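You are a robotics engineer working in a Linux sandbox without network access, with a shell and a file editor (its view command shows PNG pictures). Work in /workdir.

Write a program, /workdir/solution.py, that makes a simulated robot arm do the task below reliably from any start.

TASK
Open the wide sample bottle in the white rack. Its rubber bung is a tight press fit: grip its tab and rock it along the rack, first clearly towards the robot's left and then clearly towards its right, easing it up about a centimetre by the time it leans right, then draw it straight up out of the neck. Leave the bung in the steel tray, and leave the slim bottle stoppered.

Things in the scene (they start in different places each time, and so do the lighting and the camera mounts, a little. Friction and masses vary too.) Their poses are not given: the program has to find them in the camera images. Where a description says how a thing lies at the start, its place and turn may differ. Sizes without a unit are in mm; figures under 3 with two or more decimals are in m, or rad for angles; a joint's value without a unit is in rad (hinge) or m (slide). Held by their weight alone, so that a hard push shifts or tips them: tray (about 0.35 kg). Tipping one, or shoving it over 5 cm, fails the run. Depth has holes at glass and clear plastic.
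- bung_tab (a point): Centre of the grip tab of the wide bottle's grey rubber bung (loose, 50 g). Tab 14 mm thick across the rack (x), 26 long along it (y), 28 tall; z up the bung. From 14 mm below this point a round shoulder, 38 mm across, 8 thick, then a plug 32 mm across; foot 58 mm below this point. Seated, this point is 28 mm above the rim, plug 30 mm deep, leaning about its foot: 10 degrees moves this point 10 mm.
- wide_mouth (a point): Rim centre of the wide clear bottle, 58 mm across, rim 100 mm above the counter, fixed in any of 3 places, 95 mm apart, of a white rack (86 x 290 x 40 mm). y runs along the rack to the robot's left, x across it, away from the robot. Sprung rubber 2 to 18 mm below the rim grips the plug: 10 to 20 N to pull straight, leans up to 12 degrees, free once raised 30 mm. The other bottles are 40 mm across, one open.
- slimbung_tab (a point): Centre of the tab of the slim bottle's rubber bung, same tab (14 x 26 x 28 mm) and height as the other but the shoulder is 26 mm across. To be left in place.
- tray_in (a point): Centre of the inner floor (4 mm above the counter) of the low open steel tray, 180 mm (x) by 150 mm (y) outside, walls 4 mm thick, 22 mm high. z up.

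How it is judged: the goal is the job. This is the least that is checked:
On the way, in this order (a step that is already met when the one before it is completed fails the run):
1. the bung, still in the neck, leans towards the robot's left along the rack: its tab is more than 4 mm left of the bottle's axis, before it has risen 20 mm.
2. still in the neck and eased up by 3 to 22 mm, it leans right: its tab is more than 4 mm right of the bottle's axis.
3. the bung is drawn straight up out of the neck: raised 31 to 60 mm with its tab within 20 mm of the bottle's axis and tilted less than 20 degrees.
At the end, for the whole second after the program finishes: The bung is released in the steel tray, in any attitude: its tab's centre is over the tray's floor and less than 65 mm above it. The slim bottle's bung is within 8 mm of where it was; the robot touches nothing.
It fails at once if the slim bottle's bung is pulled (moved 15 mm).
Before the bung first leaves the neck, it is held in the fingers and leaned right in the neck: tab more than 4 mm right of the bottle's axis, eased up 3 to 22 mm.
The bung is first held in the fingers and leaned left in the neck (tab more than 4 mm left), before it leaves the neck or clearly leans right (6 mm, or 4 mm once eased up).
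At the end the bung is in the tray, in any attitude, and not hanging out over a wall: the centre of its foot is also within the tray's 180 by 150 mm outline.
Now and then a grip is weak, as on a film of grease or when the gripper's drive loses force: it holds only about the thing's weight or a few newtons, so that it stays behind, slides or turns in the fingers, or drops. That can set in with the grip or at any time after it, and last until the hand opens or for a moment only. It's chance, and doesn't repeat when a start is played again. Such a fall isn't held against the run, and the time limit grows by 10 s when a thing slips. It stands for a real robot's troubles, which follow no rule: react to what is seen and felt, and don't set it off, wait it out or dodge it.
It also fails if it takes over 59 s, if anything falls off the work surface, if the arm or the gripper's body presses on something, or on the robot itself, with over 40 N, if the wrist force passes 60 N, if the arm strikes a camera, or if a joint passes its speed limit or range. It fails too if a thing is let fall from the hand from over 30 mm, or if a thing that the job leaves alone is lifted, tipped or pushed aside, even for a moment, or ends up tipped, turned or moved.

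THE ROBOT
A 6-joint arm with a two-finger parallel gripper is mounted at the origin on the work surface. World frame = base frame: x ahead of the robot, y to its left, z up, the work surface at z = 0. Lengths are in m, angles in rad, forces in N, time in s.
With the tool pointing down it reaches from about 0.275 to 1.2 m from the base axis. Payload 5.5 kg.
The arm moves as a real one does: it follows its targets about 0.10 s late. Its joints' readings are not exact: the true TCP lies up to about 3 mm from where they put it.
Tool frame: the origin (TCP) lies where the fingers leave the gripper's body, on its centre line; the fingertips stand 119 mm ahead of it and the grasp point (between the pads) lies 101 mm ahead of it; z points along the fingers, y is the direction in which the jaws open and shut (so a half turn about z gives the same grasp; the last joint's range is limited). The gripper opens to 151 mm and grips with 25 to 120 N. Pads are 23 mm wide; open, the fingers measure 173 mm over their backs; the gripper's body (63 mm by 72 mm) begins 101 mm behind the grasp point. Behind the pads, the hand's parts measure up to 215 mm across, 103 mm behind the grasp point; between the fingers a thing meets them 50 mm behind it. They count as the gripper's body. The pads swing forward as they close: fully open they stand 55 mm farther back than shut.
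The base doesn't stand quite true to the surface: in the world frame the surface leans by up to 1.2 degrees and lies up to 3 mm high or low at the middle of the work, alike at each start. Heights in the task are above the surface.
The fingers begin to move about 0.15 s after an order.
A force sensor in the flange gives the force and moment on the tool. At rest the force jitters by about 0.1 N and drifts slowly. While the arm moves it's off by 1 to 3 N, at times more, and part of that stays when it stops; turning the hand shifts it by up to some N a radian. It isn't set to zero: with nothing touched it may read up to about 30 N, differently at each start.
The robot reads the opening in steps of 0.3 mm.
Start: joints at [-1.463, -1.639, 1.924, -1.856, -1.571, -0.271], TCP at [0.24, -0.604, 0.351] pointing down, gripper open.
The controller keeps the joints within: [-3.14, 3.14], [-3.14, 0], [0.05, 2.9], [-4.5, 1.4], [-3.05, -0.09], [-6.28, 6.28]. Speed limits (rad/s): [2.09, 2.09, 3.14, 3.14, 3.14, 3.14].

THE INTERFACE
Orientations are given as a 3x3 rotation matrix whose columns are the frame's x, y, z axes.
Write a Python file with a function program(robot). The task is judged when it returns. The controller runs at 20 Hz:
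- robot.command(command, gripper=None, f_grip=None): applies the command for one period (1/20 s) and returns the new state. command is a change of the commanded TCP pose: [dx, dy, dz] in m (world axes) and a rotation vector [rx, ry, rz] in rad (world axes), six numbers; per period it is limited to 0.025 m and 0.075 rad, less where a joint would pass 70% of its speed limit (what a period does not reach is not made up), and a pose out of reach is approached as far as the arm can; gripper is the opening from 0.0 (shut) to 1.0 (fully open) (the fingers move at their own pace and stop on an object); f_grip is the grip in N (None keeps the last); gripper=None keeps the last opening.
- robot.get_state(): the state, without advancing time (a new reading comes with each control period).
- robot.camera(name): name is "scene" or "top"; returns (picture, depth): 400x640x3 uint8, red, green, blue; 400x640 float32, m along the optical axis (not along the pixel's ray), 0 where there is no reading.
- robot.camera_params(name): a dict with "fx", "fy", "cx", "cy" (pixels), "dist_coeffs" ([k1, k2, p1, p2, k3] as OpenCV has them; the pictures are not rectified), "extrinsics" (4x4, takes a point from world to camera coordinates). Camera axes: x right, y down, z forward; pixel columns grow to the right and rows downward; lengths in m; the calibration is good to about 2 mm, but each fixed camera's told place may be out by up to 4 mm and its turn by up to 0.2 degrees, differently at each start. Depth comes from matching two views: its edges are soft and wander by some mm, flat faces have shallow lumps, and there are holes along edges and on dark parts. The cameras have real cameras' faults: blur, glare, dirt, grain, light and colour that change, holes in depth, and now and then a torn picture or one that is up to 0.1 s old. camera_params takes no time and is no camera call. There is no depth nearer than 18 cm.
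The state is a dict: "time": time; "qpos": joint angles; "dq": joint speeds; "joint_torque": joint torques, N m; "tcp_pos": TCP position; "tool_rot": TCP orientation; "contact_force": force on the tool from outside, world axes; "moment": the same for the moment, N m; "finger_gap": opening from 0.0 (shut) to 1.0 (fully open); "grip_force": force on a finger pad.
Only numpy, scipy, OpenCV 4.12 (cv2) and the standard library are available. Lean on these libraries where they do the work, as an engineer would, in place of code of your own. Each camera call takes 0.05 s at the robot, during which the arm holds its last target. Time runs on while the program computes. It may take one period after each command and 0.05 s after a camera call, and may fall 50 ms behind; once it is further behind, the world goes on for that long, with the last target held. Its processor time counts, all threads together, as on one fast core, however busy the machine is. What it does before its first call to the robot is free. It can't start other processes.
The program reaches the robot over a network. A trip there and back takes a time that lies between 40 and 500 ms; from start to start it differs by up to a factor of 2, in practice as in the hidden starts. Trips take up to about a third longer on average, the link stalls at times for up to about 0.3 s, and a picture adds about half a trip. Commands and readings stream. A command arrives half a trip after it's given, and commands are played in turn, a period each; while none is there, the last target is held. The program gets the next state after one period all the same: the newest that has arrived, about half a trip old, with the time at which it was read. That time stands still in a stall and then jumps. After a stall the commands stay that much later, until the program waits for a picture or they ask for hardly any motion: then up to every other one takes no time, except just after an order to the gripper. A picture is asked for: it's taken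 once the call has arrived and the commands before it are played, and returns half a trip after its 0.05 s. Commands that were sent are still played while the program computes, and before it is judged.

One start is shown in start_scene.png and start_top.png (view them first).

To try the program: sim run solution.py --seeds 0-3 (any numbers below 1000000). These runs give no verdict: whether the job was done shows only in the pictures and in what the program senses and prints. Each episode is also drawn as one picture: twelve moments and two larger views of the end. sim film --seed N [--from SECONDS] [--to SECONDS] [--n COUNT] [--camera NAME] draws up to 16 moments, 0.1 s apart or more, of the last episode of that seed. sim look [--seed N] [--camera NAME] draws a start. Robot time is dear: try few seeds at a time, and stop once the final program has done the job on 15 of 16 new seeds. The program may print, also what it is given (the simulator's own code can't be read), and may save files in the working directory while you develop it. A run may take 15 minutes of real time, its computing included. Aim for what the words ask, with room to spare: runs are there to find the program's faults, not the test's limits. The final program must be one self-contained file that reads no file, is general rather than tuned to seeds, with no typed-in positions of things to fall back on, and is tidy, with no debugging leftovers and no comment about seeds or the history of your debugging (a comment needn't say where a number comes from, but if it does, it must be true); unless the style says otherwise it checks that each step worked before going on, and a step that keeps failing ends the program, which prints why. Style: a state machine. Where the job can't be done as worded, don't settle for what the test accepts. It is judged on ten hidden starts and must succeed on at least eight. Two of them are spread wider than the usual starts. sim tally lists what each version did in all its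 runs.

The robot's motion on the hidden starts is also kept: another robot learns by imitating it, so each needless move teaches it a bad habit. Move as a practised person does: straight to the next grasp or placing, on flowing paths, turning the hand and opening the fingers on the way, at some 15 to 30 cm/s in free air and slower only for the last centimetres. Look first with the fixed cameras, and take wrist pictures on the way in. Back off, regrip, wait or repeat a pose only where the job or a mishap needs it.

View /workdir/start_scene.png

View /workdir/start_top.png

```bash
cd /workdir; ls -la; sim --help; sim run --help; sim look --help; sim film --help; nproc; python3 -c "import matplotlib; print(matplotlib.__version__)"
```

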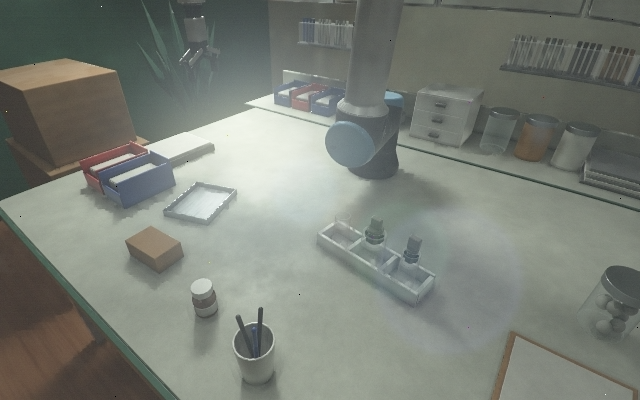

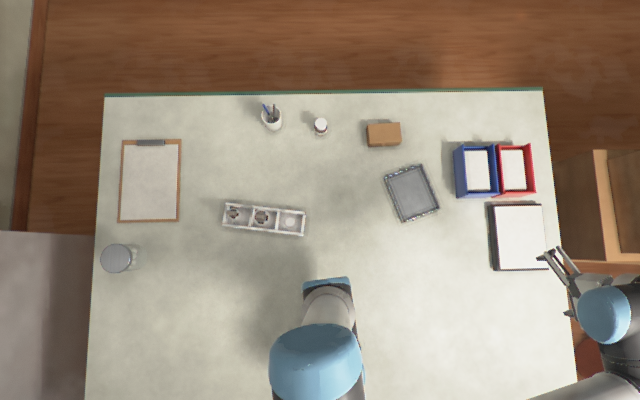

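```text
total 612
drwxr-xr-x  3 agent agent   4096 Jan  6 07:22 .
drwxr-xr-x 23 root  root    4096 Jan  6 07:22 ..
drwxr-xr-x  2 agent agent   4096 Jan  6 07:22 pics
-rw-r--r--  1 agent agent 315929 Jan  1  1970 start_scene.png
-rw-r--r--  1 agent agent 293000 Jan  1  1970 start_top.png
usage: sim [-h] {run,look,film,tally} ...

positional arguments:
  {run,look,film,tally}

options:
  -h, --help            show this help message and exit
usage: sim run [-h] [--seeds SEEDS] [--film] program

positional arguments:
  program

options:
  -h, --help     show this help message and exit
  --seeds SEEDS
  --film
usage: sim look [-h] [--seed SEED] [--camera CAMERA]

options:
  -h, --help       show this help message and exit
  --seed SEED
  --camera CAMERA
usage: sim film [-h] [--seed SEED] [--from START] [--to STOP] [--n N]
                [--camera CAMERA]

options:
  -h, --help       show this help message and exit
  --seed SEED
  --from START
  --to STOP
  --n N
  --camera CAMERA
4
Traceback (most recent call last):
  File "<string>", line 1, in <module>
    import matplotlib; print(matplotlib.__version__)
    ^^^^^^^^^^^^^^^^^
ModuleNotFoundError: No module named 'matplotlib'
```

```bash
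cd /workdir; mkdir -p data; cat > cap.py <<'E'
import numpy as np, time, pickle, os
def program(robot):
    s=robot.get_state(); print(s)
    d={'s':s}
    for n in ('scene','top'):
        d[n+'_p']=robot.camera_params(n); d[n]=[]
    for i in range(4):
        for n in ('scene','top'):
            d[n].append(robot.camera(n)); print(n,robot.get_state()['time'])
    print(d['scene_p'],d['top_p'])
    k=len(os.listdir('/workdir/data'))
    pickle.dump(d,open('/workdir/data/c%d.pkl'%k,'wb'))
E
sim run cap.py --seeds 0; ls data pics
```

```text
seed 0: ran (2.51 s)
  peaks (forces smoothed over 0.04 s; joint_speed as a share of its limit): {'wrist_N': 0.04, 'joint_speed': 0.0}
  printed:
    {'time': 0.0, 'qpos': array([-1.46301161, -1.63870618,  1.92422187, -1.85629562, -1.57080147,
           -0.27102987]), 'dq': array([ 2.01244691e-03, -1.00177784e-03, -2.89676742e-03, -2.51358648e-03,
           -1.87419449e-03,  4.72387860e-05]), 'joint_torque': array([-1.42282412e-01, -4.09408132e+01, -4.71308301e+01, -4.52148374e+00,
           -4.32373370e-02,  7.31984545e-03]), 'tcp_pos': array([ 0.24036188, -0.60393008,  0.35069961]), 'tool_rot': array([[ 3.69819357e-01, -9.29103677e-01, -6.87250154e-06],
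           [-9.29103677e-01, -3.69819357e-01,  1.57455510e-05],
           [-1.71708334e-05,  5.62256919e-07, -1.00000000e+00]]), 'contact_force': array([  4.07745193,   7.43038688, -12.41996821]), 'moment': array([ 0.24148094, -0.02333772,  0.0668556 ]), 'grip_force': 0.0, 'finger_gap': 0.9991777188328912}
    scene 0.1167
    top 0.25
    scene 0.45
    top 0.5917
    scene 0.7167
    top 0.8917
    scene 1.0417
    top 1.175
    {'fx': 326.13, 'fy': 324.79, 'cx': 300.79, 'cy': 206.64, 'dist_coeffs': array([ 0.023, -0.038,  0.   ,  0.   ,  0.   ]), 'extrinsics': array([[-0.64402322,  0.76500432, -0.00157767,  0.28646764],
           [ 0.4769365 ,  0.39989754, -0.78269632, -0.19554938],
           [-0.59813516, -0.50482705, -0.62240179,  1.23236437],
           [ 0.        ,  0.        ,  0.        ,  1.        ]])} {'fx': 343.76666666666665, 'fy': 343.76666666666665, 'cx': 319.5, 'cy': 199.5, 'dist_coeffs': array([-0.,  0.,  0.,  0.,  0.]), 'extrinsics': array([[-0.00592569, -0.99996515,  0.00588136,  0.04502958],
           [-0.98636278,  0.00487748, -0.16451345,  0.53424125],
           [ 0.16447903, -0.00677601, -0.98635731,  1.1552405 ],
           [ 0.        ,  0.        ,  0.        ,  1.        ]])}
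1 run
data:
c0.pkl

pics:
```

```bash
cd /workdir; sim run cap.py --seeds 1-7 | grep -E "seed|top |fx"; ls data pics; cat > v.py <<'E'
import numpy as np,cv2,pickle,sys
def cloud(dep,p):
    K=np.array([[p['fx'],0,p['cx']],[0,p['fy'],p['cy']],[0,0,1]])
    u,v=np.meshgrid(np.arange(640),np.arange(400))
    n=cv2.undistortPoints(np.stack([u,v],-1).reshape(-1,1,2).astype(np.float64),K,np.array(p['dist_coeffs'])).reshape(400,640,2)
    c=np.concatenate([n,np.ones((400,640,1))],-1)*dep[...,None]
    E=np.linalg.inv(p['extrinsics'])
    return c@E[:3,:3].T+E[:3,3]
if __name__=='__main__':
  rows=[]
  for k in range(8):
    d=pickle.load(open(f'data/c{k}.pkl','rb'))
    rows.append(np.hstack([d['scene'][0][0],d['top'][0][0]])[...,::-1])
  cv2.imwrite('a.png',np.vstack(rows[:4]));cv2.imwrite('b.png',np.vstack(rows[4:]))
E
python3 v.py
```

View /workdir/a.png

View /workdir/b.png

```text
seed 1: ran (2.25 s)
    top 0.2167
    top 0.45
    top 0.6833
    top 0.9333
    {'fx': 326.13, 'fy': 324.79, 'cx': 300.79, 'cy': 206.64, 'dist_coeffs': array([ 0.023, -0.038,  0.   ,  0.   ,  0.   ]), 'extrinsics': array([[-0.61213772,  0.79074901, -0.00184644,  0.260692  ],
           [ 0.        ,  0.        ,  0.        ,  1.        ]])} {'fx': 343.76666666666665, 'fy': 343.76666666666665, 'cx': 319.5, 'cy': 199.5, 'dist_coeffs': array([-0.,  0.,  0.,  0.,  0.]), 'extrinsics': array([[-1.99852089e-02, -9.99799745e-01,  1.03016559e-03,
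seed 2: ran (2.23 s)
    top 0.2083
    top 0.45
    top 0.6833
    top 0.9083
    {'fx': 326.13, 'fy': 324.79, 'cx': 300.79, 'cy': 206.64, 'dist_coeffs': array([ 0.023, -0.038,  0.   ,  0.   ,  0.   ]), 'extrinsics': array([[-0.6411546 ,  0.76685466, -0.02923543,  0.30871233],
           [ 0.        ,  0.        ,  0.        ,  1.        ]])} {'fx': 343.76666666666665, 'fy': 343.76666666666665, 'cx': 319.5, 'cy': 199.5, 'dist_coeffs': array([-0.,  0.,  0.,  0.,  0.]), 'extrinsics': array([[ 0.01452055, -0.99938759,  0.03183697,  0.0333363 ],
seed 3: ran (2.27 s)
    top 0.225
    top 0.4583
    top 0.6917
    top 0.9417
    {'fx': 326.13, 'fy': 324.79, 'cx': 300.79, 'cy': 206.64, 'dist_coeffs': array([ 0.023, -0.038,  0.   ,  0.   ,  0.   ]), 'extrinsics': array([[-0.63288273,  0.77411025, -0.01458668,  0.29921142],
           [ 0.        ,  0.        ,  0.        ,  1.        ]])} {'fx': 343.76666666666665, 'fy': 343.76666666666665, 'cx': 319.5, 'cy': 199.5, 'dist_coeffs': array([-0.,  0.,  0.,  0.,  0.]), 'extrinsics': array([[ 0.02321673, -0.99972188, -0.00414133,  0.05833359],
seed 4: ran (2.65 s)
    top 0.2917
    top 0.6417
    top 0.9833
    top 1.3083
    {'fx': 326.13, 'fy': 324.79, 'cx': 300.79, 'cy': 206.64, 'dist_coeffs': array([ 0.023, -0.038,  0.   ,  0.   ,  0.   ]), 'extrinsics': array([[-0.61579354,  0.78776325, -0.01507894,  0.25381654],
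           [ 0.        ,  0.        ,  0.        ,  1.        ]])} {'fx': 343.76666666666665, 'fy': 343.76666666666665, 'cx': 319.5, 'cy': 199.5, 'dist_coeffs': array([-0.,  0.,  0.,  0.,  0.]), 'extrinsics': array([[ 0.01328603, -0.99986758, -0.00939675,  0.05485179],
seed 5: ran (2.89 s)
    top 0.475
    top 0.8417
    top 1.1917
    top 1.55
    {'fx': 326.13, 'fy': 324.79, 'cx': 300.79, 'cy': 206.64, 'dist_coeffs': array([ 0.023, -0.038,  0.   ,  0.   ,  0.   ]), 'extrinsics': array([[-0.65783475,  0.75308688,  0.01065829,  0.31263424],
           [ 0.        ,  0.        ,  0.        ,  1.        ]])} {'fx': 343.76666666666665, 'fy': 343.76666666666665, 'cx': 319.5, 'cy': 199.5, 'dist_coeffs': array([-0.,  0.,  0.,  0.,  0.]), 'extrinsics': array([[-0.01490391, -0.99967737,  0.02056776,  0.05200434],
seed 6: ran (2.83 s)
    top 0.3083
    top 0.6417
    top 0.95
    top 1.4833
    {'fx': 326.13, 'fy': 324.79, 'cx': 300.79, 'cy': 206.64, 'dist_coeffs': array([ 0.023, -0.038,  0.   ,  0.   ,  0.   ]), 'extrinsics': array([[-0.62664682,  0.77927063, -0.00714436,  0.27197467],
           [ 0.        ,  0.        ,  0.        ,  1.        ]])} {'fx': 343.76666666666665, 'fy': 343.76666666666665, 'cx': 319.5, 'cy': 199.5, 'dist_coeffs': array([-0.,  0.,  0.,  0.,  0.]), 'extrinsics': array([[ 0.01183685, -0.9999105 ,  0.0062361 ,  0.03412545],
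seed 7: ran (2.66 s)
    top 0.3
    top 0.6333
    top 0.975
    top 1.275
    {'fx': 326.13, 'fy': 324.79, 'cx': 300.79, 'cy': 206.64, 'dist_coeffs': array([ 0.023, -0.038,  0.   ,  0.   ,  0.   ]), 'extrinsics': array([[-0.63631307,  0.77088109, -0.02912084,  0.3031523 ],
           [ 0.        ,  0.        ,  0.        ,  1.        ]])} {'fx': 343.76666666666665, 'fy': 343.76666666666665, 'cx': 319.5, 'cy': 199.5, 'dist_coeffs': array([-0.,  0.,  0.,  0.,  0.]), 'extrinsics': array([[ 0.02872074, -0.99955567, -0.00797435,  0.05235771],
data:
c0.pkl
c1.pkl
c2.pkl
c3.pkl
c4.pkl
c5.pkl
c6.pkl
c7.pkl

pics:
```

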